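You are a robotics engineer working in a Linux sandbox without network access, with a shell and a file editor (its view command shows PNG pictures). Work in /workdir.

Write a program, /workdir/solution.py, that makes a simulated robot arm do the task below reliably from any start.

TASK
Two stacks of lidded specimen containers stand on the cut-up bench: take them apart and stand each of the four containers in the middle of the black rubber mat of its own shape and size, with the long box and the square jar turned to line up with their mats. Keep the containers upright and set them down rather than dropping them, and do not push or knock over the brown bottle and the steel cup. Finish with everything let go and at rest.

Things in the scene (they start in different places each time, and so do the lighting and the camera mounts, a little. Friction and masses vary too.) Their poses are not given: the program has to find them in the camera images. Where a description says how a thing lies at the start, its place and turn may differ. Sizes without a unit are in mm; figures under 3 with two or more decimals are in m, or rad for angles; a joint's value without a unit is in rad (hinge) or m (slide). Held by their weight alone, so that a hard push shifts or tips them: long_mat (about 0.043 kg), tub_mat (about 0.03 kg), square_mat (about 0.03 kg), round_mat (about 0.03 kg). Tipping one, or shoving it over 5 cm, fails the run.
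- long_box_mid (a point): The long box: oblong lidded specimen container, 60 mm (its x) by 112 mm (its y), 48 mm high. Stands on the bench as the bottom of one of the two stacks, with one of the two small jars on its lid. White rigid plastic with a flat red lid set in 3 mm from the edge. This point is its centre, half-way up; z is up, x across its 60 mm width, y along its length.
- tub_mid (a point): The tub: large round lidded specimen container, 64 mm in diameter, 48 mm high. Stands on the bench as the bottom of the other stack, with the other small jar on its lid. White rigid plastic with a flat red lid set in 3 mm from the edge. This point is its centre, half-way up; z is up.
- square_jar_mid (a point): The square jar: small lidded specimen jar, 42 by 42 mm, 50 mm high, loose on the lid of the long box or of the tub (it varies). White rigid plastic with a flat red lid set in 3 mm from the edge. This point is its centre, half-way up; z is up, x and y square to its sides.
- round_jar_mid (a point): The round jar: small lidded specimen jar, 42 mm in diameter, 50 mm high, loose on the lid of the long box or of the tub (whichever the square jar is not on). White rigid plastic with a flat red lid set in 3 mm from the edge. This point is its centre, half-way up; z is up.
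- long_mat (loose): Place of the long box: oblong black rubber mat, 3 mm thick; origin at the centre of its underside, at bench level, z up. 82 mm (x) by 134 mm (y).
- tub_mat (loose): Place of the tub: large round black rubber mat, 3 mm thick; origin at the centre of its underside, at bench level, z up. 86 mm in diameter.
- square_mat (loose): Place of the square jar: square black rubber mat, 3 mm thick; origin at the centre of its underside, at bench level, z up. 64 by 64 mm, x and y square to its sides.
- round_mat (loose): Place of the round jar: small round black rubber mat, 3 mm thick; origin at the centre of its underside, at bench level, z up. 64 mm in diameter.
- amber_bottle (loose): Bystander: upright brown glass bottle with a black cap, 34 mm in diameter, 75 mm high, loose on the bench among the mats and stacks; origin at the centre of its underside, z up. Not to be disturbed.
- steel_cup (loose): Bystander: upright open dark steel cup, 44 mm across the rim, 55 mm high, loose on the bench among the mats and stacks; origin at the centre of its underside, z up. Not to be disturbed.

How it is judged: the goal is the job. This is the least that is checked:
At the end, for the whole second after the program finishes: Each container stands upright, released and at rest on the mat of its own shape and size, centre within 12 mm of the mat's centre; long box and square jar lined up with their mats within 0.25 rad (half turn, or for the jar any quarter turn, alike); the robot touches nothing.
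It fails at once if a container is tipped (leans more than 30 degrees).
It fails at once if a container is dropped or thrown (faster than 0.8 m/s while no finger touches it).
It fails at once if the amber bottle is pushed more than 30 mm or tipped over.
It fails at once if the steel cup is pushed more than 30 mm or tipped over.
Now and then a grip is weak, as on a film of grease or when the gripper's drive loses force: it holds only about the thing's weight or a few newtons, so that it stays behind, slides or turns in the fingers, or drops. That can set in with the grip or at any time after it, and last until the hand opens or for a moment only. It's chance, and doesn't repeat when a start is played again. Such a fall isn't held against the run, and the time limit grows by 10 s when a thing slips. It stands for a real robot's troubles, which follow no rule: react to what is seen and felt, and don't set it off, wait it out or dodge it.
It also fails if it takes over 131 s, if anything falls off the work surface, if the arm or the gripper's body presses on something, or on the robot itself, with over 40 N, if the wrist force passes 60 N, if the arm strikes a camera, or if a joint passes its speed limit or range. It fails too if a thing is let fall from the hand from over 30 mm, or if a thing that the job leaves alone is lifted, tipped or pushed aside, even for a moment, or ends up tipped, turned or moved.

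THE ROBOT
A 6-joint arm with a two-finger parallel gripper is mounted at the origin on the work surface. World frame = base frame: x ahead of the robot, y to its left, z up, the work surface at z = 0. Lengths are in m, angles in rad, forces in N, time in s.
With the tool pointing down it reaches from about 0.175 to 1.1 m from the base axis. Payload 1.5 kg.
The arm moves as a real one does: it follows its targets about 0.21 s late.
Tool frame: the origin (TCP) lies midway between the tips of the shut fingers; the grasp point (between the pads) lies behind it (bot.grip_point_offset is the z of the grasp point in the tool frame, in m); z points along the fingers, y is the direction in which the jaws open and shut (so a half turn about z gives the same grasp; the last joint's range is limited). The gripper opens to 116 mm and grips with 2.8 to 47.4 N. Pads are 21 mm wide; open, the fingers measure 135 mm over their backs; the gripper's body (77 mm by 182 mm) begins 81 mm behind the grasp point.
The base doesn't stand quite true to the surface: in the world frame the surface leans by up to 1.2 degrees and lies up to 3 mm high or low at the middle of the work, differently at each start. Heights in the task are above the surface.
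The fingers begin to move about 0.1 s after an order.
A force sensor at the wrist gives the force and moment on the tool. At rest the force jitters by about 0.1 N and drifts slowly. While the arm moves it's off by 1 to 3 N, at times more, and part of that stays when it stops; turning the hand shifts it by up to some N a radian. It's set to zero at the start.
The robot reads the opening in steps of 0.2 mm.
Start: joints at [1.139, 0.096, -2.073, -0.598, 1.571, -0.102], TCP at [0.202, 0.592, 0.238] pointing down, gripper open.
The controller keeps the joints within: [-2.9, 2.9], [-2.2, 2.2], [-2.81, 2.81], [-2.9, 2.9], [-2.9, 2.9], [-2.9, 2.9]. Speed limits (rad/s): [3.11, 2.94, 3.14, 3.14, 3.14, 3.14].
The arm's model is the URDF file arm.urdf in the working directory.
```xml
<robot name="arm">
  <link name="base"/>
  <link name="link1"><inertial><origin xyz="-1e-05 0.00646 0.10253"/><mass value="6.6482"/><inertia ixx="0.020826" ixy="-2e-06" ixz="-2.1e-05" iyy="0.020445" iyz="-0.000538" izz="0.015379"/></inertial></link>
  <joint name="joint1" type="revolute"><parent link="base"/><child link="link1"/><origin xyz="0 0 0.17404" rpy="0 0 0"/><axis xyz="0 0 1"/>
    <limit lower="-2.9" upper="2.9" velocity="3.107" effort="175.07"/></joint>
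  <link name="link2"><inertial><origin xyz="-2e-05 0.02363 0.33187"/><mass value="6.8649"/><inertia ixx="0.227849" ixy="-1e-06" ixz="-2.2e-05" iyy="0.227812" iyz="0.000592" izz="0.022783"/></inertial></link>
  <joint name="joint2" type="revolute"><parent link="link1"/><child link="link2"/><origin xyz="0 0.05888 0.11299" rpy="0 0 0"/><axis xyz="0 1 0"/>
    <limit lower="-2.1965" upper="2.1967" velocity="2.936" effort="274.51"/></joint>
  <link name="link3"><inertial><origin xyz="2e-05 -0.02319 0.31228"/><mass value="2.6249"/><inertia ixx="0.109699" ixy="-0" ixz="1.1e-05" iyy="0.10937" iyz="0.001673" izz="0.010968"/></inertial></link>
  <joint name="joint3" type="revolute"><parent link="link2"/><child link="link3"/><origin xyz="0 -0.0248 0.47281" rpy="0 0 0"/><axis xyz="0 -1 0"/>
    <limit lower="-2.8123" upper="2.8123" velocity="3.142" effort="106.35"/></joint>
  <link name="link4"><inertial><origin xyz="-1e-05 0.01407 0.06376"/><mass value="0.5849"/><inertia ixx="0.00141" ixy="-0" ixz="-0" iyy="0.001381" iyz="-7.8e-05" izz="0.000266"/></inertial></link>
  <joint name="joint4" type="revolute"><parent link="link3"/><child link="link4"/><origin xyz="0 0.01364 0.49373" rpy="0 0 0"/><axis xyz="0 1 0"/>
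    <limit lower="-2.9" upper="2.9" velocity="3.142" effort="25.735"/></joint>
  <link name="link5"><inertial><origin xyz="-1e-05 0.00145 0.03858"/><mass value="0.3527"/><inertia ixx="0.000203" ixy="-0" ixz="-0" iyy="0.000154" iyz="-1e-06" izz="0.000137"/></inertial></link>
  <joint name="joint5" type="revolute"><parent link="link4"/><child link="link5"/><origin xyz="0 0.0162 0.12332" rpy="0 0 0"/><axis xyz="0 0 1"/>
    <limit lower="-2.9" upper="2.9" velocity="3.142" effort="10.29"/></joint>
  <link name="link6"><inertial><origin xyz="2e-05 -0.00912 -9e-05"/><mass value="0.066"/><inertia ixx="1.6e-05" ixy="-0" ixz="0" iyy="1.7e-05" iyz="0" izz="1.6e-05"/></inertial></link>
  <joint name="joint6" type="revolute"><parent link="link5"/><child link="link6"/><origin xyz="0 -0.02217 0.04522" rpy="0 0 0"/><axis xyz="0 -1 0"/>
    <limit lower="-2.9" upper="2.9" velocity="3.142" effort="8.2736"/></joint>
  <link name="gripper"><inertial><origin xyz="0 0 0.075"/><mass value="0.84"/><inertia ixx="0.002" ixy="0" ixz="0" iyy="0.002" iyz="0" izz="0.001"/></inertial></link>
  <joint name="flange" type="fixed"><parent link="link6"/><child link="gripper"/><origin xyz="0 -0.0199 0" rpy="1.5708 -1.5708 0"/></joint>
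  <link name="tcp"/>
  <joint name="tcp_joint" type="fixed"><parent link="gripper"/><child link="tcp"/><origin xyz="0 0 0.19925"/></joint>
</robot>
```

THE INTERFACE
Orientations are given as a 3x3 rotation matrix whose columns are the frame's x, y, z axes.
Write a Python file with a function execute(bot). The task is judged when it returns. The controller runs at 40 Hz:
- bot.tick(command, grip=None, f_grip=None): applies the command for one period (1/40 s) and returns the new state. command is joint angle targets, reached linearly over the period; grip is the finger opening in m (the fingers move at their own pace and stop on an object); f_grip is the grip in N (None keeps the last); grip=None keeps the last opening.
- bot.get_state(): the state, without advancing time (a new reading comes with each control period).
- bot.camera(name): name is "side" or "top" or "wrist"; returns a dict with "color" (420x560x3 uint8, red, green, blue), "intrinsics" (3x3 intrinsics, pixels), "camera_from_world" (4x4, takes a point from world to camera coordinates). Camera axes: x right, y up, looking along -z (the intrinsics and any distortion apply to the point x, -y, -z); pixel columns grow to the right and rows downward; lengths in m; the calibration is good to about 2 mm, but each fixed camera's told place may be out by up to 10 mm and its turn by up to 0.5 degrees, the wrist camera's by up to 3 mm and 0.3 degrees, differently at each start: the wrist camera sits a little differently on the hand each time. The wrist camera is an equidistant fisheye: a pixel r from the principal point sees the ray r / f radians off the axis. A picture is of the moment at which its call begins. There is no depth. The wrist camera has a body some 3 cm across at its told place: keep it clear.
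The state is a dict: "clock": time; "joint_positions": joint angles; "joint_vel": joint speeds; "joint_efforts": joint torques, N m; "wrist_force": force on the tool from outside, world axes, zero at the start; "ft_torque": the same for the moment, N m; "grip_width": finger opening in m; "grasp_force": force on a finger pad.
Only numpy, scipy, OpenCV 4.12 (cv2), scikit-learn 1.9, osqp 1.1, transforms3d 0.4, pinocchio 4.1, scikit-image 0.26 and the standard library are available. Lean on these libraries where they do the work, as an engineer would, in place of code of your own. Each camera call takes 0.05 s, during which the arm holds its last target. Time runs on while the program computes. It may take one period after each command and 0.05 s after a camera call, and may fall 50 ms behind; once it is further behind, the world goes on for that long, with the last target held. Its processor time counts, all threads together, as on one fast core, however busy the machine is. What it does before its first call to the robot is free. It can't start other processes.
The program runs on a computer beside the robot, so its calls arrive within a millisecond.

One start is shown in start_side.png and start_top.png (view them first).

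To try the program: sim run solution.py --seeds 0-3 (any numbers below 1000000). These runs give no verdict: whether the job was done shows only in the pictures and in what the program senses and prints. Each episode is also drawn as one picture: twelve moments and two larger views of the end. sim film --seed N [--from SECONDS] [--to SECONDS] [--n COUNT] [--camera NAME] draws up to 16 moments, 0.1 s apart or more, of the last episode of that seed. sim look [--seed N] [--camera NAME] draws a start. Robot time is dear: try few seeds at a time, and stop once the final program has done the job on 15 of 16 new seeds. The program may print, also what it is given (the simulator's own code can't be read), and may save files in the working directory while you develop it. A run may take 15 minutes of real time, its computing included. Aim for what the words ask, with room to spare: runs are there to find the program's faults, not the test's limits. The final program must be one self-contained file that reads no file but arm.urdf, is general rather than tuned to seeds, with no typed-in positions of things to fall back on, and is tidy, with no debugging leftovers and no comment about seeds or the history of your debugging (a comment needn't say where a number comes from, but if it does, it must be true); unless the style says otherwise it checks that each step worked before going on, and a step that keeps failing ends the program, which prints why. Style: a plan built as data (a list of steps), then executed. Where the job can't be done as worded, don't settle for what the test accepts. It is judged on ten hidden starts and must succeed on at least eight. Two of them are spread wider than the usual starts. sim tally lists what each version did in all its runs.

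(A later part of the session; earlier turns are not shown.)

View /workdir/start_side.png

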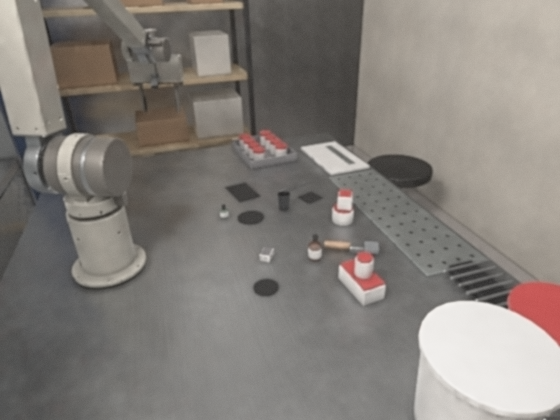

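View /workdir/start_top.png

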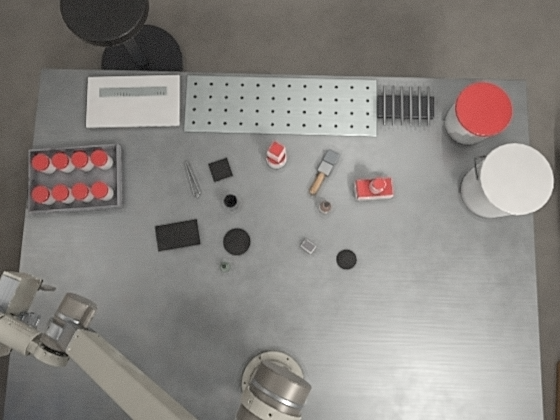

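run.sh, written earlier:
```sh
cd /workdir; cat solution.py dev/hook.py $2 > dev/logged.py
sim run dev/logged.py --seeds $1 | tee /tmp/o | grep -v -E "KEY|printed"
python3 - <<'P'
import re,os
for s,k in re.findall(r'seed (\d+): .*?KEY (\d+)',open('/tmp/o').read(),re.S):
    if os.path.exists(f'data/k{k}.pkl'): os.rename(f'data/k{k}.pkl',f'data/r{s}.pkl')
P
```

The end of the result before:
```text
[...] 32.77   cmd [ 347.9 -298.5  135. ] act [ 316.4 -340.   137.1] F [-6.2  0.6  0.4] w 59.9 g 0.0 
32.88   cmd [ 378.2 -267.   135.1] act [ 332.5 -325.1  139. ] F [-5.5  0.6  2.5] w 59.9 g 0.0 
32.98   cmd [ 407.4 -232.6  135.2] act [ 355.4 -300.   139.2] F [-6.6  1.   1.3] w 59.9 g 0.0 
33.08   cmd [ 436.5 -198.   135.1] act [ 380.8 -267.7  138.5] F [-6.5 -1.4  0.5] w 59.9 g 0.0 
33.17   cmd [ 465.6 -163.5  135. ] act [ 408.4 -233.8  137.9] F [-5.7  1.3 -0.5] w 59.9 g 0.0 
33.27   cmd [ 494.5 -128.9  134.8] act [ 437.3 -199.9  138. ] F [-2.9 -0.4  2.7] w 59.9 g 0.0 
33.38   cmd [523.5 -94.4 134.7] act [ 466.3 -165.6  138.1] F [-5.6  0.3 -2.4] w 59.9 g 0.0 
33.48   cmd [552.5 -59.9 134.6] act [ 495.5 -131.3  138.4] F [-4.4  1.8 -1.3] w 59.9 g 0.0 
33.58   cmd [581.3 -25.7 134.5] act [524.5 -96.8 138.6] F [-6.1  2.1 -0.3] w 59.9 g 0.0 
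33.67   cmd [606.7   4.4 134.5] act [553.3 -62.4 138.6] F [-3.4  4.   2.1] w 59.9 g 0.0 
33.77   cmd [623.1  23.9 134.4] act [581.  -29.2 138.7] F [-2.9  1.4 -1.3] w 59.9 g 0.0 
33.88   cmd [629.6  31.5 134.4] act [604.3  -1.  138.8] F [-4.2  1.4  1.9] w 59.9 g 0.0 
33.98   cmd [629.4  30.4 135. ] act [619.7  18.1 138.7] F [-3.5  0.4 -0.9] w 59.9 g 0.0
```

```bash
cd /workdir; cat > dev/ed.py <<'E'
s=open('/workdir/solution.py').read()
def R(a,b):
    global s
    assert s.count(a)==1,(a,s.count(a)); s=s.replace(a,b); open('/workdir/solution.py','w').write(s)
E
PYTHONPATH=dev python3 - <<'E'
from ed import R
R('''    def fuse(self, views, images, points, unseen):
        """The mean over the views of their images' values at these points."""
        total, count = 0.0, 0
''','''    @staticmethod
    def fuse(views, images, points, prior, prior_weight):
        """The mean of a prior and of the views' images at these points."""
        total, count = prior * prior_weight, prior_weight
''')
R("return np.where(count > 0, total / np.maximum(count, 1), unseen).astype(np.float32)","return (total / count).astype(np.float32)")
R("height), unseen=0.4)","height), prior=0.4, prior_weight=0.01)")
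R("height), unseen=1.0)","height), prior=0, prior_weight=1)")
R("share > 0.7,","share > 0.58,")
R("GRIP_FORCE = 28.0\n","GRIP_FORCE = 18.0\nLANDING_GRIP_FORCE = 7.0    # lets the pads give way before the container presses hard\n")
R("TOUCH_SPEED = 0.008","TOUCH_SPEED = 0.004")
R("TOUCH_FORCE = 2.5","TOUCH_FORCE = 1.5")
R('''        if arm.move(raised(tool, 0.005), VERTICAL_SPEED / 2, arm.pushed(2 * TOUCH_FORCE)):
            arm.settle(raised(tool, 0.005))
            touched = arm.pushed(TOUCH_FORCE)
            arm.move(raised(arm.target, -0.014), TOUCH_SPEED, touched, ramp=0.1)
''','''        if arm.move(raised(tool, 0.004), VERTICAL_SPEED / 2, arm.pushed(BUMP_FORCE)):
            arm.tick(f_grip=LANDING_GRIP_FORCE)
            arm.settle(raised(tool, 0.004))
            arm.move(raised(arm.target, -0.010), TOUCH_SPEED, arm.pushed(TOUCH_FORCE), ramp=0.1)
''')
R("arm.pushed(6.0)","arm.pushed(BUMP_FORCE)")
R("CARRY_CLEARANCE =","BUMP_FORCE = 6.0\nCARRY_CLEARANCE =")
R('''        swing = np.linalg.norm(seen[:3, 2] - self.held_as_seen[:3, 2])
        if shift < 0.003 and swing < 0.07:
            return False
        self.held = self.held_as_seen = seen
''','''        swing = abs(seen[0, 2] - self.held_as_seen[0, 2])
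        if shift < 0.002 and swing < 0.1:
            return False
        self.held_as_seen = seen
        # The flat pads let it swing about the jaws' axis only.
        self.held = frame(seen[:3, 3], pin.exp3(np.array([-seen[1, 2], 0.0, 0.0])) @ seen[:3, :3])
''')
E
cat > dev/off2.py <<'E'
import sys,pickle,cv2,numpy as np
sys.path[:0]=['dev','.']; import cap1
from solution import *
ims=[]
for s in sys.argv[1:]:
    L=pickle.load(open(f'data/r{s}.pkl','rb'))
    V=[View(r,cap1.fk(st['joint_positions']),np.eye(4),st['grip_width']) for r,st in L['shots'][:14]]
    S=Scene(); S.read_survey(V)
    P=S.point(S.grid.xy,0.01)
    rgb=np.dstack([S.fuse(V,[v.rgb[...,k].astype('f') for v in V],P,0,.01) for k in (2,1,0)]).astype('u1')
    cl=cv2.applyColorMap((S.clutter/.07*200+50*(S.clutter>0)).astype('u1'),cv2.COLORMAP_JET)
    for q,k,st in L['t']:
        if st['grasp_force']>1:
            p=cap1.fk(st['joint_positions'])[:3,3]; i,j=S.grid.index(p[:2]); h=np.clip((p[2]-.05)/.07,0,1)
            cv2.circle(rgb,(int(j),int(i)),1,(0,int(255*(1-h)),int(255*h)),-1)
    ims.append(np.hstack([rgb[::-1,::-1],cl[::-1,::-1]]))
cv2.imwrite('pics/m.png',np.vstack(ims))
E
bash dev/run.sh 2-5; python3 dev/off2.py 1 2 3 4 5
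```

View /workdir/pics/m.png

```text
seed 2: ran (85.31 s, 1.63 s of it while the program computed)
  peaks (forces smoothed over 0.04 s; joint_speed as a share of its limit): {'wrist_N': 11.6, 'joint_speed': 0.55}
    the square jar is 2.3 mm and 0.005 rad off its mat's middle
    the round jar is 0.5 mm and 0.000 rad off its mat's middle
    step 'lift' failed, trying again: the tub slid in the fingers
    the tub is 0.7 mm and 0.000 rad off its mat's middle
    the long box is 1.9 mm and 0.001 rad off its mat's middle
    all four containers stand on their mats
seed 3: ran (76.25 s, 1.77 s of it while the program computed)
  peaks (forces smoothed over 0.04 s; joint_speed as a share of its limit): {'wrist_N': 10.12, 'joint_speed': 0.54}
    step 'lift' failed, trying again: the square jar slid in the fingers
    the square jar is 1.4 mm and 0.002 rad off its mat's middle
    the round jar is 0.2 mm and 0.000 rad off its mat's middle
    the tub is 0.5 mm and 0.000 rad off its mat's middle
    the long box is 0.5 mm and 0.001 rad off its mat's middle
    all four containers stand on their mats
seed 4: ran (83.25 s, 1.72 s of it while the program computed)
  peaks (forces smoothed over 0.04 s; joint_speed as a share of its limit): {'wrist_N': 13.27, 'joint_speed': 0.54}
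    step 'lift' failed, trying again: the square jar slid in the fingers
    the square jar is 0.4 mm and 0.006 rad off its mat's middle
    the round jar is 0.9 mm and 0.000 rad off its mat's middle
    the tub is 0.5 mm and 0.000 rad off its mat's middle
    the long box is 1.3 mm and 0.003 rad off its mat's middle
    all four containers stand on their mats
seed 5: ran (89.04 s, 1.77 s of it while the program computed)
  peaks (forces smoothed over 0.04 s; joint_speed as a share of its limit): {'wrist_N': 10.53, 'joint_speed': 0.55}
    step 'lift' failed, trying again: the square jar slid in the fingers
    the square jar is 0.2 mm and 0.002 rad off its mat's middle
    the round jar is 1.4 mm and 0.000 rad off its mat's middle
    the tub is 1.6 mm and 0.000 rad off its mat's middle
    the long box is 0.4 mm and 0.002 rad off its mat's middle
    all four containers stand on their mats
seed 2 drawn, picture: /workdir/pics/film_27_2.png
seed 3 drawn, picture: /workdir/pics/film_27_3.png
seed 4 drawn, picture: /workdir/pics/film_27_4.png
seed 5 drawn, picture: /workdir/pics/film_27_5.png
4 run
```

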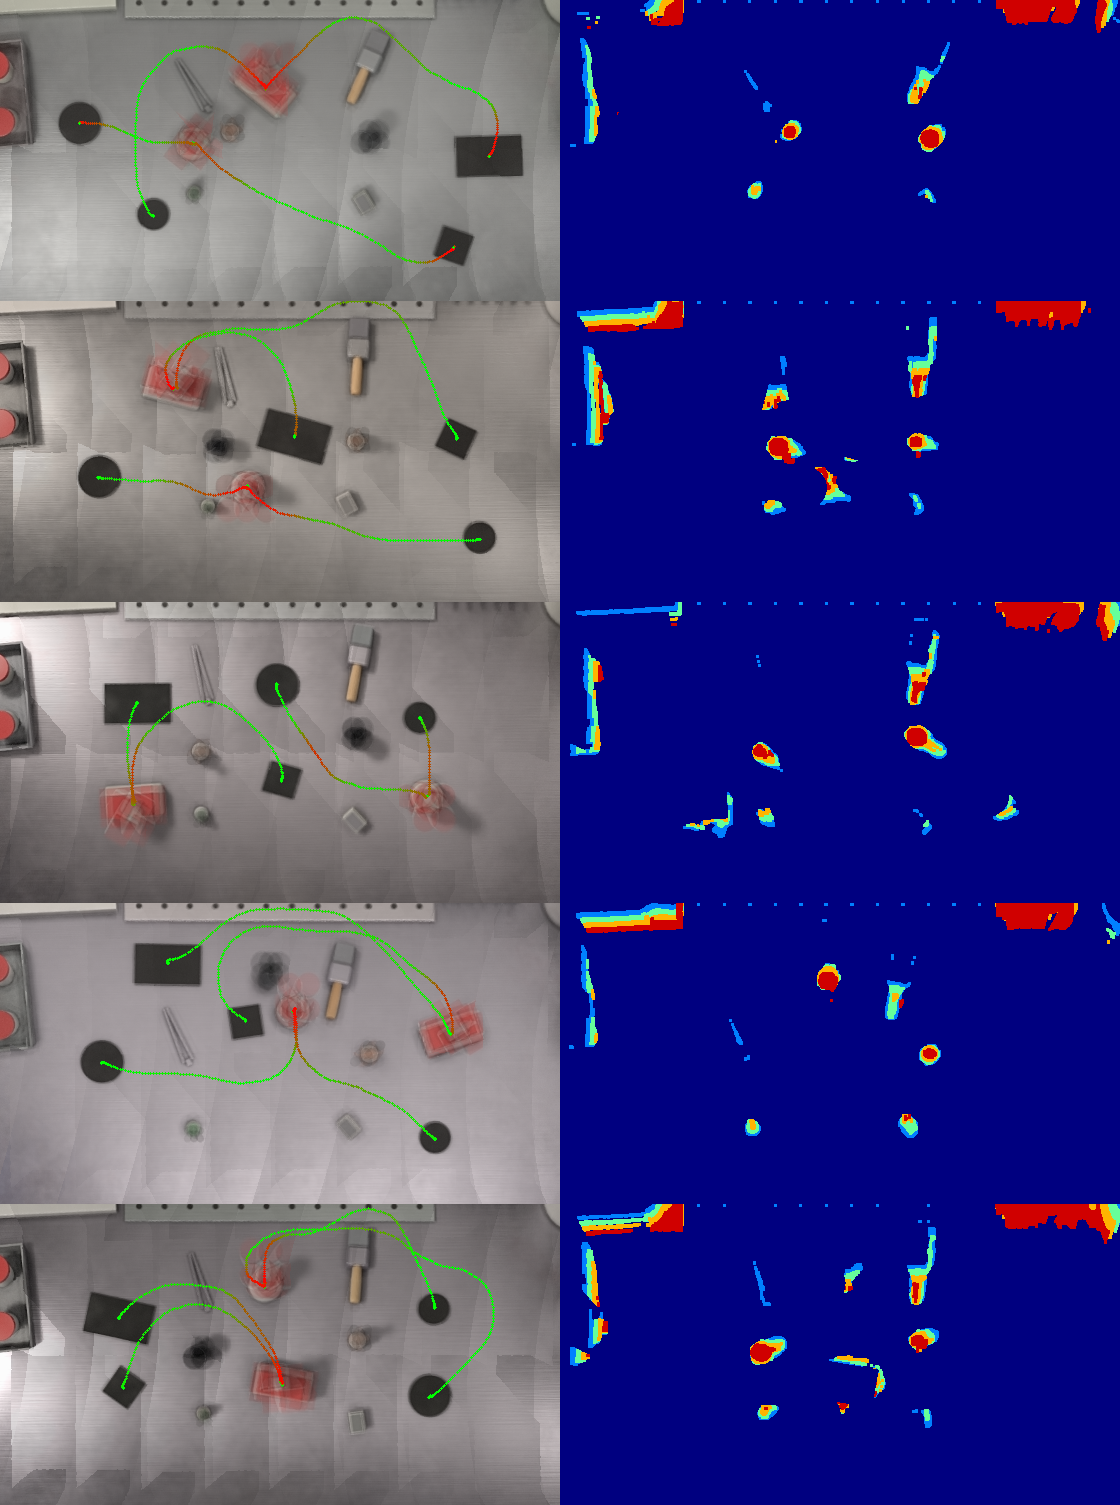

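```bash
cd /workdir; for s in 2 3 4 5; do echo == $s; python3 dev/show.py $s | grep -E "in_hand|lift|set_down"; done; python3 dev/show.py 3 21 27 3
```

```text
== 2
22.73      look_in_hand [ 0.0003  0.0003 -0.0312] [ 0.0184 -0.0067] held [-0.0002  0.     -0.0298]
22.73 lift square jar
23.68      look_in_hand [ 0.0002  0.0003 -0.0312] [ 0.0081 -0.0023] held [-0.0002  0.     -0.0298]
27.91 set_down square jar
28.06      look_in_hand [ 0.0007  0.0001 -0.0322] [0.0032 0.0199] held [-0.0002  0.     -0.0298]
36.41      look_in_hand [ 0.0003  0.0004 -0.0312] [0.0564 0.0303] held [ 0.0002  0.     -0.0302]
36.41 lift round jar
37.36      look_in_hand [ 0.0001  0.0005 -0.0307] [0.0575 0.0384] held [ 0.0002  0.     -0.0302]
40.98 set_down round jar
41.13      look_in_hand [ 0.0002  0.0003 -0.0312] [0.0355 0.0217] held [ 0.0002  0.     -0.0302]
51.13      look_in_hand [ 0.0012  0.0001 -0.0312] [-0.0289 -0.0203] held [ 0.0011  0.     -0.0298]
51.13 lift tub
52.08      look_in_hand [ 0.0015  0.0002 -0.0116] [-0.0285 -0.0074] held [ 0.0011  0.     -0.0298]
60.06      look_in_hand [ 0.0015  0.0001 -0.032 ] [-0.0284 -0.0128] held [ 0.0014  0.     -0.0304]
60.06 lift tub
61.01      look_in_hand [ 0.0015  0.0001 -0.032 ] [-0.0312 -0.0208] held [ 0.0014  0.     -0.0304]
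64.16 set_down tub
64.31      look_in_hand [ 0.0016  0.0001 -0.0321] [-0.0267 -0.0091] held [ 0.0014  0.     -0.0304]
73.41      look_in_hand [ 0.0009  0.0002 -0.0316] [0.0205 0.0245] held [ 0.0008  0.     -0.0299]
73.41 lift long box
74.36      look_in_hand [ 0.001   0.0002 -0.0317] [0.0235 0.03  ] held [ 0.0008  0.     -0.0299]
78.31 set_down long box
78.46      look_in_hand [ 0.0009  0.0002 -0.0312] [0.0127 0.0217] held [ 0.0008  0.     -0.0299]
== 3
22.85      look_in_hand [ 0.0002 -0.0004 -0.0327] [-0.0383  0.0048] held [-0.0001  0.     -0.0301]
22.85 lift square jar
23.80      look_in_hand [-0.0001 -0.0004 -0.0123] [-0.046  -0.0012] held [-0.0001  0.     -0.0301]
28.93      look_in_hand [ 0.001  -0.0004 -0.0324] [-0.0336 -0.0048] held [ 0.0006  0.     -0.0301]
28.93 lift square jar
29.88      look_in_hand [ 0.001  -0.0004 -0.0324] [-0.0354 -0.0089] held [ 0.0006  0.     -0.0301]
32.77 set_down square jar
32.92      look_in_hand [ 0.0013 -0.0004 -0.0328] [-0.0295 -0.0014] held [ 0.0006  0.     -0.0301]
41.98      look_in_hand [-0.0007 -0.0004 -0.0295] [ 0.0064 -0.0365] held [ 0.0004  0.     -0.03  ]
41.98 lift round jar
42.92      look_in_hand [-0.0008 -0.0004 -0.0294] [ 0.0015 -0.0374] held [ 0.0004  0.     -0.03  ]
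44.30 set_down round jar
44.45      look_in_hand [-0.0009 -0.0004 -0.0292] [-0.0012 -0.0429] held [ 0.0004  0.     -0.03  ]
53.15      look_in_hand [ 0.0003 -0.0004 -0.0307] [ 0.0081 -0.0273] held [ 0.0003  0.     -0.03  ]
53.15 lift tub
54.10      look_in_hand [ 0.0003 -0.0005 -0.0307] [ 0.0042 -0.0281] held [ 0.0003  0.     -0.03  ]
57.70 set_down tub
57.85      look_in_hand [ 0.0002 -0.0005 -0.0308] [ 0.0012 -0.0303] held [ 0.0003  0.     -0.03  ]
66.90      look_in_hand [-0.0003 -0.0005 -0.0307] [-0.0105 -0.0133] held [-0.0001  0.     -0.0299]
66.90 lift long box
67.85      look_in_hand [-0.0003 -0.0005 -0.0307] [-0.0109 -0.0126] held [-0.0001  0.     -0.0299]
70.35 set_down long box
70.50      look_in_hand [-0.0004 -0.0006 -0.0306] [-0.0131 -0.0154] held [-0.0001  0.     -0.0299]
== 4
23.70      look_in_hand [ 0.0007  0.0004 -0.0326] [0.0767 0.1544] held [-0.0002  0.     -0.0296]
23.70 lift square jar
24.65      look_in_hand [-0.      0.0001 -0.0303] [ 0.0274 -0.0035] held [-0.0002  0.     -0.0296]
31.45      look_in_hand [ 0.0009  0.0002 -0.0315] [0.038  0.0549] held [ 0.0002  0.     -0.0296]
31.45 lift square jar
32.40      look_in_hand [ 0.0006  0.0001 -0.031 ] [0.0359 0.0098] held [ 0.0002  0.     -0.0296]
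36.30 set_down square jar
36.45      look_in_hand [ 0.0005  0.0002 -0.0308] [ 0.009  -0.0004] held [ 0.0002  0.     -0.0296]
44.15      look_in_hand [-0.001   0.0005 -0.028 ] [0.0197 0.0037] held [-0.0003  0.     -0.0296]
44.15 lift round jar
45.10      look_in_hand [-0.0008  0.0005 -0.0284] [0.0055 0.0127] held [-0.0003  0.     -0.0296]
48.40 set_down round jar
48.55      look_in_hand [-0.0009  0.0005 -0.0282] [0.007 0.016] held [-0.0003  0.     -0.0296]
57.35      look_in_hand [ 0.0003  0.0003 -0.0305] [-0.0043 -0.0025] held [ 0.0003  0.     -0.0298]
57.35 lift tub
58.30      look_in_hand [ 0.0003  0.0003 -0.0304] [-0.0041 -0.0042] held [ 0.0003  0.     -0.0298]
62.30 set_down tub
62.45      look_in_hand [ 0.0004  0.0003 -0.0303] [ 0.0028 -0.0059] held [ 0.0003  0.     -0.0298]
72.00      look_in_hand [ 0.0003  0.0001 -0.0297] [-0.0089 -0.0257] held [ 0.0003  0.     -0.03  ]
72.00 lift long box
72.95      look_in_hand [ 0.0002  0.0001 -0.0298] [-0.0102 -0.0172] held [ 0.0003  0.     -0.03  ]
76.55 set_down long box
76.70      look_in_hand [ 0.0003  0.0002 -0.0299] [-0.0059 -0.0187] held [ 0.0003  0.     -0.03  ]
== 5
23.59      look_in_hand [ 0.0015  0.0003 -0.0333] [ 0.1448 -0.0839] held [ 0.0005  0.     -0.0302]
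23.59 lift square jar
24.54      look_in_hand [ 0.0011  0.0004 -0.0325] [-0.0065 -0.0005] held [ 0.0005  0.     -0.0302]
33.94      look_in_hand [ 0.0017  0.0004 -0.0332] [-0.0575 -0.0315] held [ 0.0005  0.     -0.0311]
33.94 lift square jar
34.89      look_in_hand [ 0.0018  0.0004 -0.0337] [-0.0332 -0.027 ] held [ 0.0005  0.     -0.0311]
38.42 set_down square jar
38.57      look_in_hand [ 0.0005  0.0005 -0.0325] [-0.0329 -0.0971] held [ 0.0005  0.     -0.0311]
47.09      look_in_hand [-0.0013  0.0007 -0.0289] [-0.0451 -0.0146] held [-0.0003  0.     -0.0297]
47.09 lift round jar
48.04      look_in_hand [-0.0014  0.0008 -0.0289] [-0.0568 -0.0155] held [-0.0003  0.     -0.0297]
51.92 set_down round jar
52.07      look_in_hand [-0.0015  0.0008 -0.0284] [-0.0335 -0.0176] held [-0.0003  0.     -0.0297]
61.82      look_in_hand [ 0.0006  0.0006 -0.0311] [-0.0333  0.0041] held [ 0.0007  0.     -0.0293]
61.82 lift tub
62.77      look_in_hand [ 0.0005  0.0006 -0.0311] [-0.0366  0.0058] held [ 0.0007  0.     -0.0293]
68.47 set_down tub
68.62      look_in_hand [ 0.0004  0.0006 -0.0308] [-0.0424  0.002 ] held [ 0.0007  0.     -0.0293]
78.64      look_in_hand [ 0.0011  0.0005 -0.0307] [0.0081 0.0003] held [ 0.0012  0.     -0.0301]
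78.64 lift long box
79.59      look_in_hand [ 0.0011  0.0006 -0.0311] [0.0061 0.0241] held [ 0.0012  0.     -0.0301]
83.39 set_down long box
83.54      look_in_hand [ 0.001   0.0005 -0.0302] [ 0.0083 -0.0233] held [ 0.0012  0.     -0.0301]
21.05   cmd [397.  291.5 135. ] act [395.7 290.7 133.8] F [-0.3 -1.4 -0.5] w 59.9 g 0.0 
21.12   cmd [396.9 291.5 134.7] act [396.3 290.9 134.2] F [ 0.  -1.3 -0.2] w 59.9 g 0.0 
21.20   cmd [396.  291.  132.4] act [396.7 291.  134.5] F [ 0.2 -1.4 -0.1] w 59.9 g 0.0 
21.27   cmd [395.  290.5 129.3] act [397.  291.1 134.7] F [-0.1 -1.5 -0. ] w 59.9 g 0.0 
21.35   cmd [394.5 290.3 124.6] act [397.2 291.2 134. ] F [-0.1 -1.2 -0.2] w 59.9 g 0.0 
21.43   cmd [394.2 290.3 117.8] act [396.6 290.9 131.6] F [-0.5 -1.   0.3] w 59.9 g 0.0 
21.50   cmd [394.  290.1 109.4] act [396.  290.5 127.4] F [ 0.2 -0.7  0.9] w 59.9 g 0.0 
21.57   cmd [394.  290.  100.5] act [395.5 290.2 121.4] F [-0.7 -1.2  0.5] w 59.9 g 0.0 
21.65   cmd [394.2 290.   91.6] act [395.  290.  113.8] F [-0.1 -1.4  0.2] w 59.9 g 0.0 
21.73   cmd [394.5 290.1  82.9] act [394.6 289.8 105.3] F [ 0.3 -1.8  1.6] w 59.9 g 0.0 
21.80   cmd [395.  290.4  75.2] act [394.4 289.6  96.6] F [-0.  -2.6 -0.3] w 59.9 g 0.0 
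21.88   cmd [395.6 290.7  69.6] act [394.4 289.6  87.9] F [ 0.9 -1.5  0.2] w 59.9 g 0.0 
21.95   cmd [396.2 291.   66.4] act [394.5 289.7  79.9] F [-0.7 -1.6  0.1] w 59.9 g 0.0 
22.02   cmd [396.4 291.2  65.2] act [394.7 289.8  73.2] F [-0.2 -1.6 -1.2] w 59.9 g 0.0 
22.10   cmd [396.9 291.5  66.2] act [395.  290.   68.7] F [-0.1 -1.5 -0.7] w 59.9 g 0.0 
22.18   cmd [397.  291.5  66.5] act [395.4 290.2  66.4] F [-0.2 -1.9 -0.3] w 59.9 g 0.0 
22.25   cmd [397.  291.5  66.5] act [396.  290.5  66.1] F [-0.4 -1.4 -0.1] w 59.9 g 0.0 
22.32   cmd [397.  291.5  66.5] act [396.5 290.8  66.5] F [-0.3 -1.2  0.1] w 59.9 g 0.0 
22.40   cmd [397.  291.5  66.5] act [396.7 290.9  66.7] F [-0.4 -1.4 -0.1] w 59.9 g 0.0 
22.48   cmd [397.  291.5  66.5] act [396.8 291.   66.8] F [-0.3 -1.4  0.1] w 59.9 g 0.0 {'grip': 0.0, 'f_grip': 18.0}
22.55   cmd [397.  291.5  66.5] act [396.9 291.   66.8] F [-0.  -1.6 -0. ] w 59.9 g 0.0 
22.62   cmd [397.  291.5  66.5] act [396.9 291.   66.8] F [-0.1 -1.4  0.1] w 54.6 g 0.0 
22.70   cmd [397.  291.5  66.5] act [396.8 290.9  66.5] F [-0.2 -1.5  0.2] w 45.7 g 0.0 
22.77   cmd [397.  291.5  66.5] act [396.8 291.   66.4] F [-0.7 -1.8  2.2] w 42.0 g 18.0 
22.85      fit red 0.036 [0.3966 0.2911] h 0.1002 yaw 1.067 lean 0.038 sup 1.00
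22.85      look_in_hand [ 0.0002 -0.0004 -0.0327] [-0.0383  0.0048] held [-0.0001  0.     -0.0301]
22.85 lift square jar
22.85   cmd [397.  291.5  66.5] act [396.9 291.   66.4] F [-1.2 -2.1  3.7] w 42.0 g 18.0 
22.98   cmd [397.1 291.6  66.8] act [396.8 291.   66.3] F [ 0.1 -1.1  0.4] w 42.0 g 4.5 
23.05   cmd [397.6 291.9  68.7] act [396.8 291.   66.3] F [ 0.1 -1.3  0.1] w 42.0 g 2.7 
23.12   cmd [398.  292.1  71.1] act [396.8 291.   66.3] F [ 0.2 -1.3  0.1] w 42.0 g 2.7 
23.20   cmd [398.4 292.3  75.5] act [396.8 291.   66.3] F [ 0.2 -1.2 -0.4] w 42.0 g 2.7 
23.27   cmd [398.6 292.4  80.9] act [396.6 290.9  67.3] F [ 0.6 -1.4 -0.6] w 42.0 g 2.7 
23.35   cmd [398.5 292.4  85.3] act [395.8 290.7  70. ] F [ 0.7 -2.  -0.7] w 42.0 g 2.7 
23.43   cmd [398.  292.1  87.5] act [395.7 290.9  74.8] F [ 0.8 -1.8 -1.2] w 42.0 g 2.7 
23.50   cmd [397.4 291.8  87.6] act [396.6 291.5  80.4] F [ 0.2 -2.1 -0.8] w 42.0 g 2.7 
23.57   cmd [397.  291.5  86.5] act [397.6 292.1  84.8] F [ 0.  -1.6 -0.7] w 42.0 g 2.7 
23.65   cmd [397.  291.5  86.5] act [397.8 292.2  86.8] F [ 0.4 -1.2 -0.2] w 42.0 g 2.7 
23.73   cmd [397.  291.5  86.5] act [397.5 292.   86.9] F [ 0.4 -1.1 -0.1] w 41.8 g 2.7 
23.80      fit red 0.036 [0.3969 0.2922] h 0.1001 yaw 1.074 lean 0.046 sup 1.00
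23.80      look_in_hand [-0.0001 -0.0004 -0.0123] [-0.046  -0.0012] held [-0.0001  0.     -0.0301]
23.80   cmd [397.  291.5  86.5] act [397.1 291.8  86.6] F [ 0.1 -0.9 -0.2] w 42.0 g 2.7 
23.93   cmd [397.  291.5  86.5] act [396.9 291.7  86.4] F [ 0.  -1.   0.2] w 42.0 g 2.7 
24.00   cmd [397.  291.5  86.5] act [396.8 291.6  86.4] F [ 0.1 -1.1  0. ] w 42.0 g 2.7 
24.07   cmd [398.2 291.   87.4] act [396.8 291.6  86.3] F [ 0.2 -1.1 -0. ] w 42.0 g 2.7 
24.15   cmd [399.8 291.   89.1] act [396.7 291.6  86.2] F [-0.1 -1.2  0. ] w 42.0 g 2.7 
24.23   cmd [400.1 291.1  89.9] act [396.8 291.6  86.4] F [-0.4 -1.6 -0.5] w 42.0 g 2.7 
24.30   cmd [399.9 291.   90.4] act [397.1 292.4  87.5] F [-0.4 -1.3 -0.5] w 41.8 g 2.7 
24.38   cmd [399.4 290.8  90.4] act [398.  293.   89.1] F [-9.9 -3.1 33.6] w 36.9 g 19.0 
24.40 let_go square jar
24.45   cmd [396.2 291.3  89.1] act [398.9 292.8  90.2] F [-0.6 -2.4 -2. ] w 35.6 g 36.4 
24.52   cmd [396.2 291.3  89.1] act [398.3 292.2  90.2] F [ 0.1 -1.6  0.1] w 36.7 g 0.0 
24.60   cmd [396.2 291.3  89.1] act [397.6 292.   90. ] F [-0.  -1.6  0.2] w 43.8 g 0.0 
24.68   cmd [396.2 291.3  89.1] act [397.1 291.8  89.7] F [ 0.4 -1.8 -0.1] w 53.0 g 0.0 
24.75   cmd [396.2 291.3  89.1] act [396.8 291.7  89.5] F [ 0.1 -1.6 -0.2] w 58.6 g 0.0 
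24.82   cmd [396.2 291.3  89.1] act [396.7 291.6  89.4] F [-0.  -1.4 -0.5] w 59.7 g 0.0 
24.90   cmd [396.2 291.3  89.1] act [396.6 291.6  89.3] F [-0.  -1.5 -0.3] w 59.9 g 0.0 
24.98   cmd [396.2 291.3  89.1] act [396.6 291.6  89.3] F [-0.  -1.4 -0.3] w 59.9 g 0.0 
25.05   cmd [396.8 291.6  91. ] act [396.6 291.6  89.3] F [-0.  -1.3 -0.3] w 59.9 g 0.0 
25.12   cmd [397.6 292.1  93.7] act [396.6 291.5  89.5] F [-0.1 -1.2 -0.8] w 59.9 g 0.0 
25.20   cmd [398.3 292.5  99. ] act [396.6 291.5  90.3] F [-0.2 -1.2 -0.2] w 59.9 g 0.0 
25.27   cmd [398.5 292.6 107.2] act [396.2 291.3  92. ] F [ 0.6 -1.5 -0.8] w 59.9 g 0.0 
25.35   cmd [398.5 292.5 117.2] act [396.  291.2  95.6] F [-0.1 -1.8 -0.8] w 59.9 g 0.0 
25.43   cmd [398.4 292.5 126.7] act [396.7 291.5 102.3] F [-0.7 -0.8 -0.2] w 59.9 g 0.0 
25.50   cmd [398.3 292.5 133.4] act [397.6 292.  111.3] F [-0.2 -2.2 -0.5] w 59.9 g 0.0 
25.57   cmd [397.9 292.2 136.5] act [398.3 292.4 120.7] F [-0.1 -1.5  0.9] w 59.9 g 0.0 
25.65   cmd [396.8 291.7 136.4] act [398.8 292.7 128.7] F [ 0.5 -1.7  0.7] w 59.9 g 0.0 
25.73   cmd [396.2 291.3 135.1] act [398.8 292.7 133.8] F [-0.3 -1.3  0.4] w 59.9 g 0.0 
25.75 locate square jar
25.80   cmd [396.2 291.3 135. ] act [398.  292.2 135.5] F [ 0.1 -1.2  0.5] w 59.9 g 0.0 
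25.88   cmd [395.9 291.9 135. ] act [397.1 291.8 135.3] F [-0.2 -1.6  0.1] w 59.9 g 0.0 
25.95   cmd [395.4 292.9 135. ] act [396.6 291.5 134.9] F [ 0.  -1.8 -0.6] w 59.9 g 0.0 
26.02   cmd [395.6 293.1 135. ] act [396.4 291.4 134.8] F [ 0.1 -1.3 -0.6] w 59.9 g 0.0 
26.10   cmd [395.6 293.2 134.9] act [396.5 291.1 134.7] F [ 0.1 -0.9 -0.9] w 59.9 g 0.0 
26.18   cmd [395.6 293.1 134.9] act [396.7 290.5 134.7] F [ 0.6 -1.3 -0.2] w 59.9 g 0.0 
26.25   cmd [395.8 292.5 135. ] act [396.5 290.9 134.8] F [ 0.1 -1.4 -0.1] w 59.9 g 0.0 
26.32   cmd [396.3 291.5 135. ] act [396.4 291.6 135.2] F [ 0.4 -1.5 -0.6] w 59.9 g 0.0 
26.40   cmd [396.4 291.4 135. ] act [396.4 291.9 135.5] F [ 0.2 -1.5 -0.2] w 59.9 g 0.0 
26.48   cmd [396.4 291.4 135. ] act [396.4 291.8 135.5] F [-0.  -1.4 -0.2] w 59.9 g 0.0 
26.55   cmd [396.4 291.4 135. ] act [396.4 291.6 135.5] F [-0.1 -1.5 -0.2] w 59.9 g 0.0 
26.57      fit red 0.036 [0.397  0.2929] h 0.0977 yaw 1.063 lean 0.000 sup 1.00
26.57 grasp square jar
26.68   cmd [396.4 291.4 135. ] act [396.5 291.4 135.5] F [ 0.  -1.4 -0.3] w 59.9 g 0.0 
26.75   cmd [394.7 291.5 133.4] act [396.5 291.4 135.5] F [ 0.1 -1.5 -0.2] w 59.9 g 0.0 
26.82   cmd [393.9 292.3 132.2] act [396.4 291.5 135.5] F [ 0.2 -1.6 -0.1] w 59.9 g 0.0 
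26.90   cmd [394.6 293.  132.4] act [396.1 291.9 135.5] F [-0.1 -1.8 -0.6] w 59.9 g 0.0 
26.98   cmd [397.  293.1 134.4] act [397.2 293.4 136.3] F [-0.2 -1.8 -0.6] w 59.9 g 0.0
```

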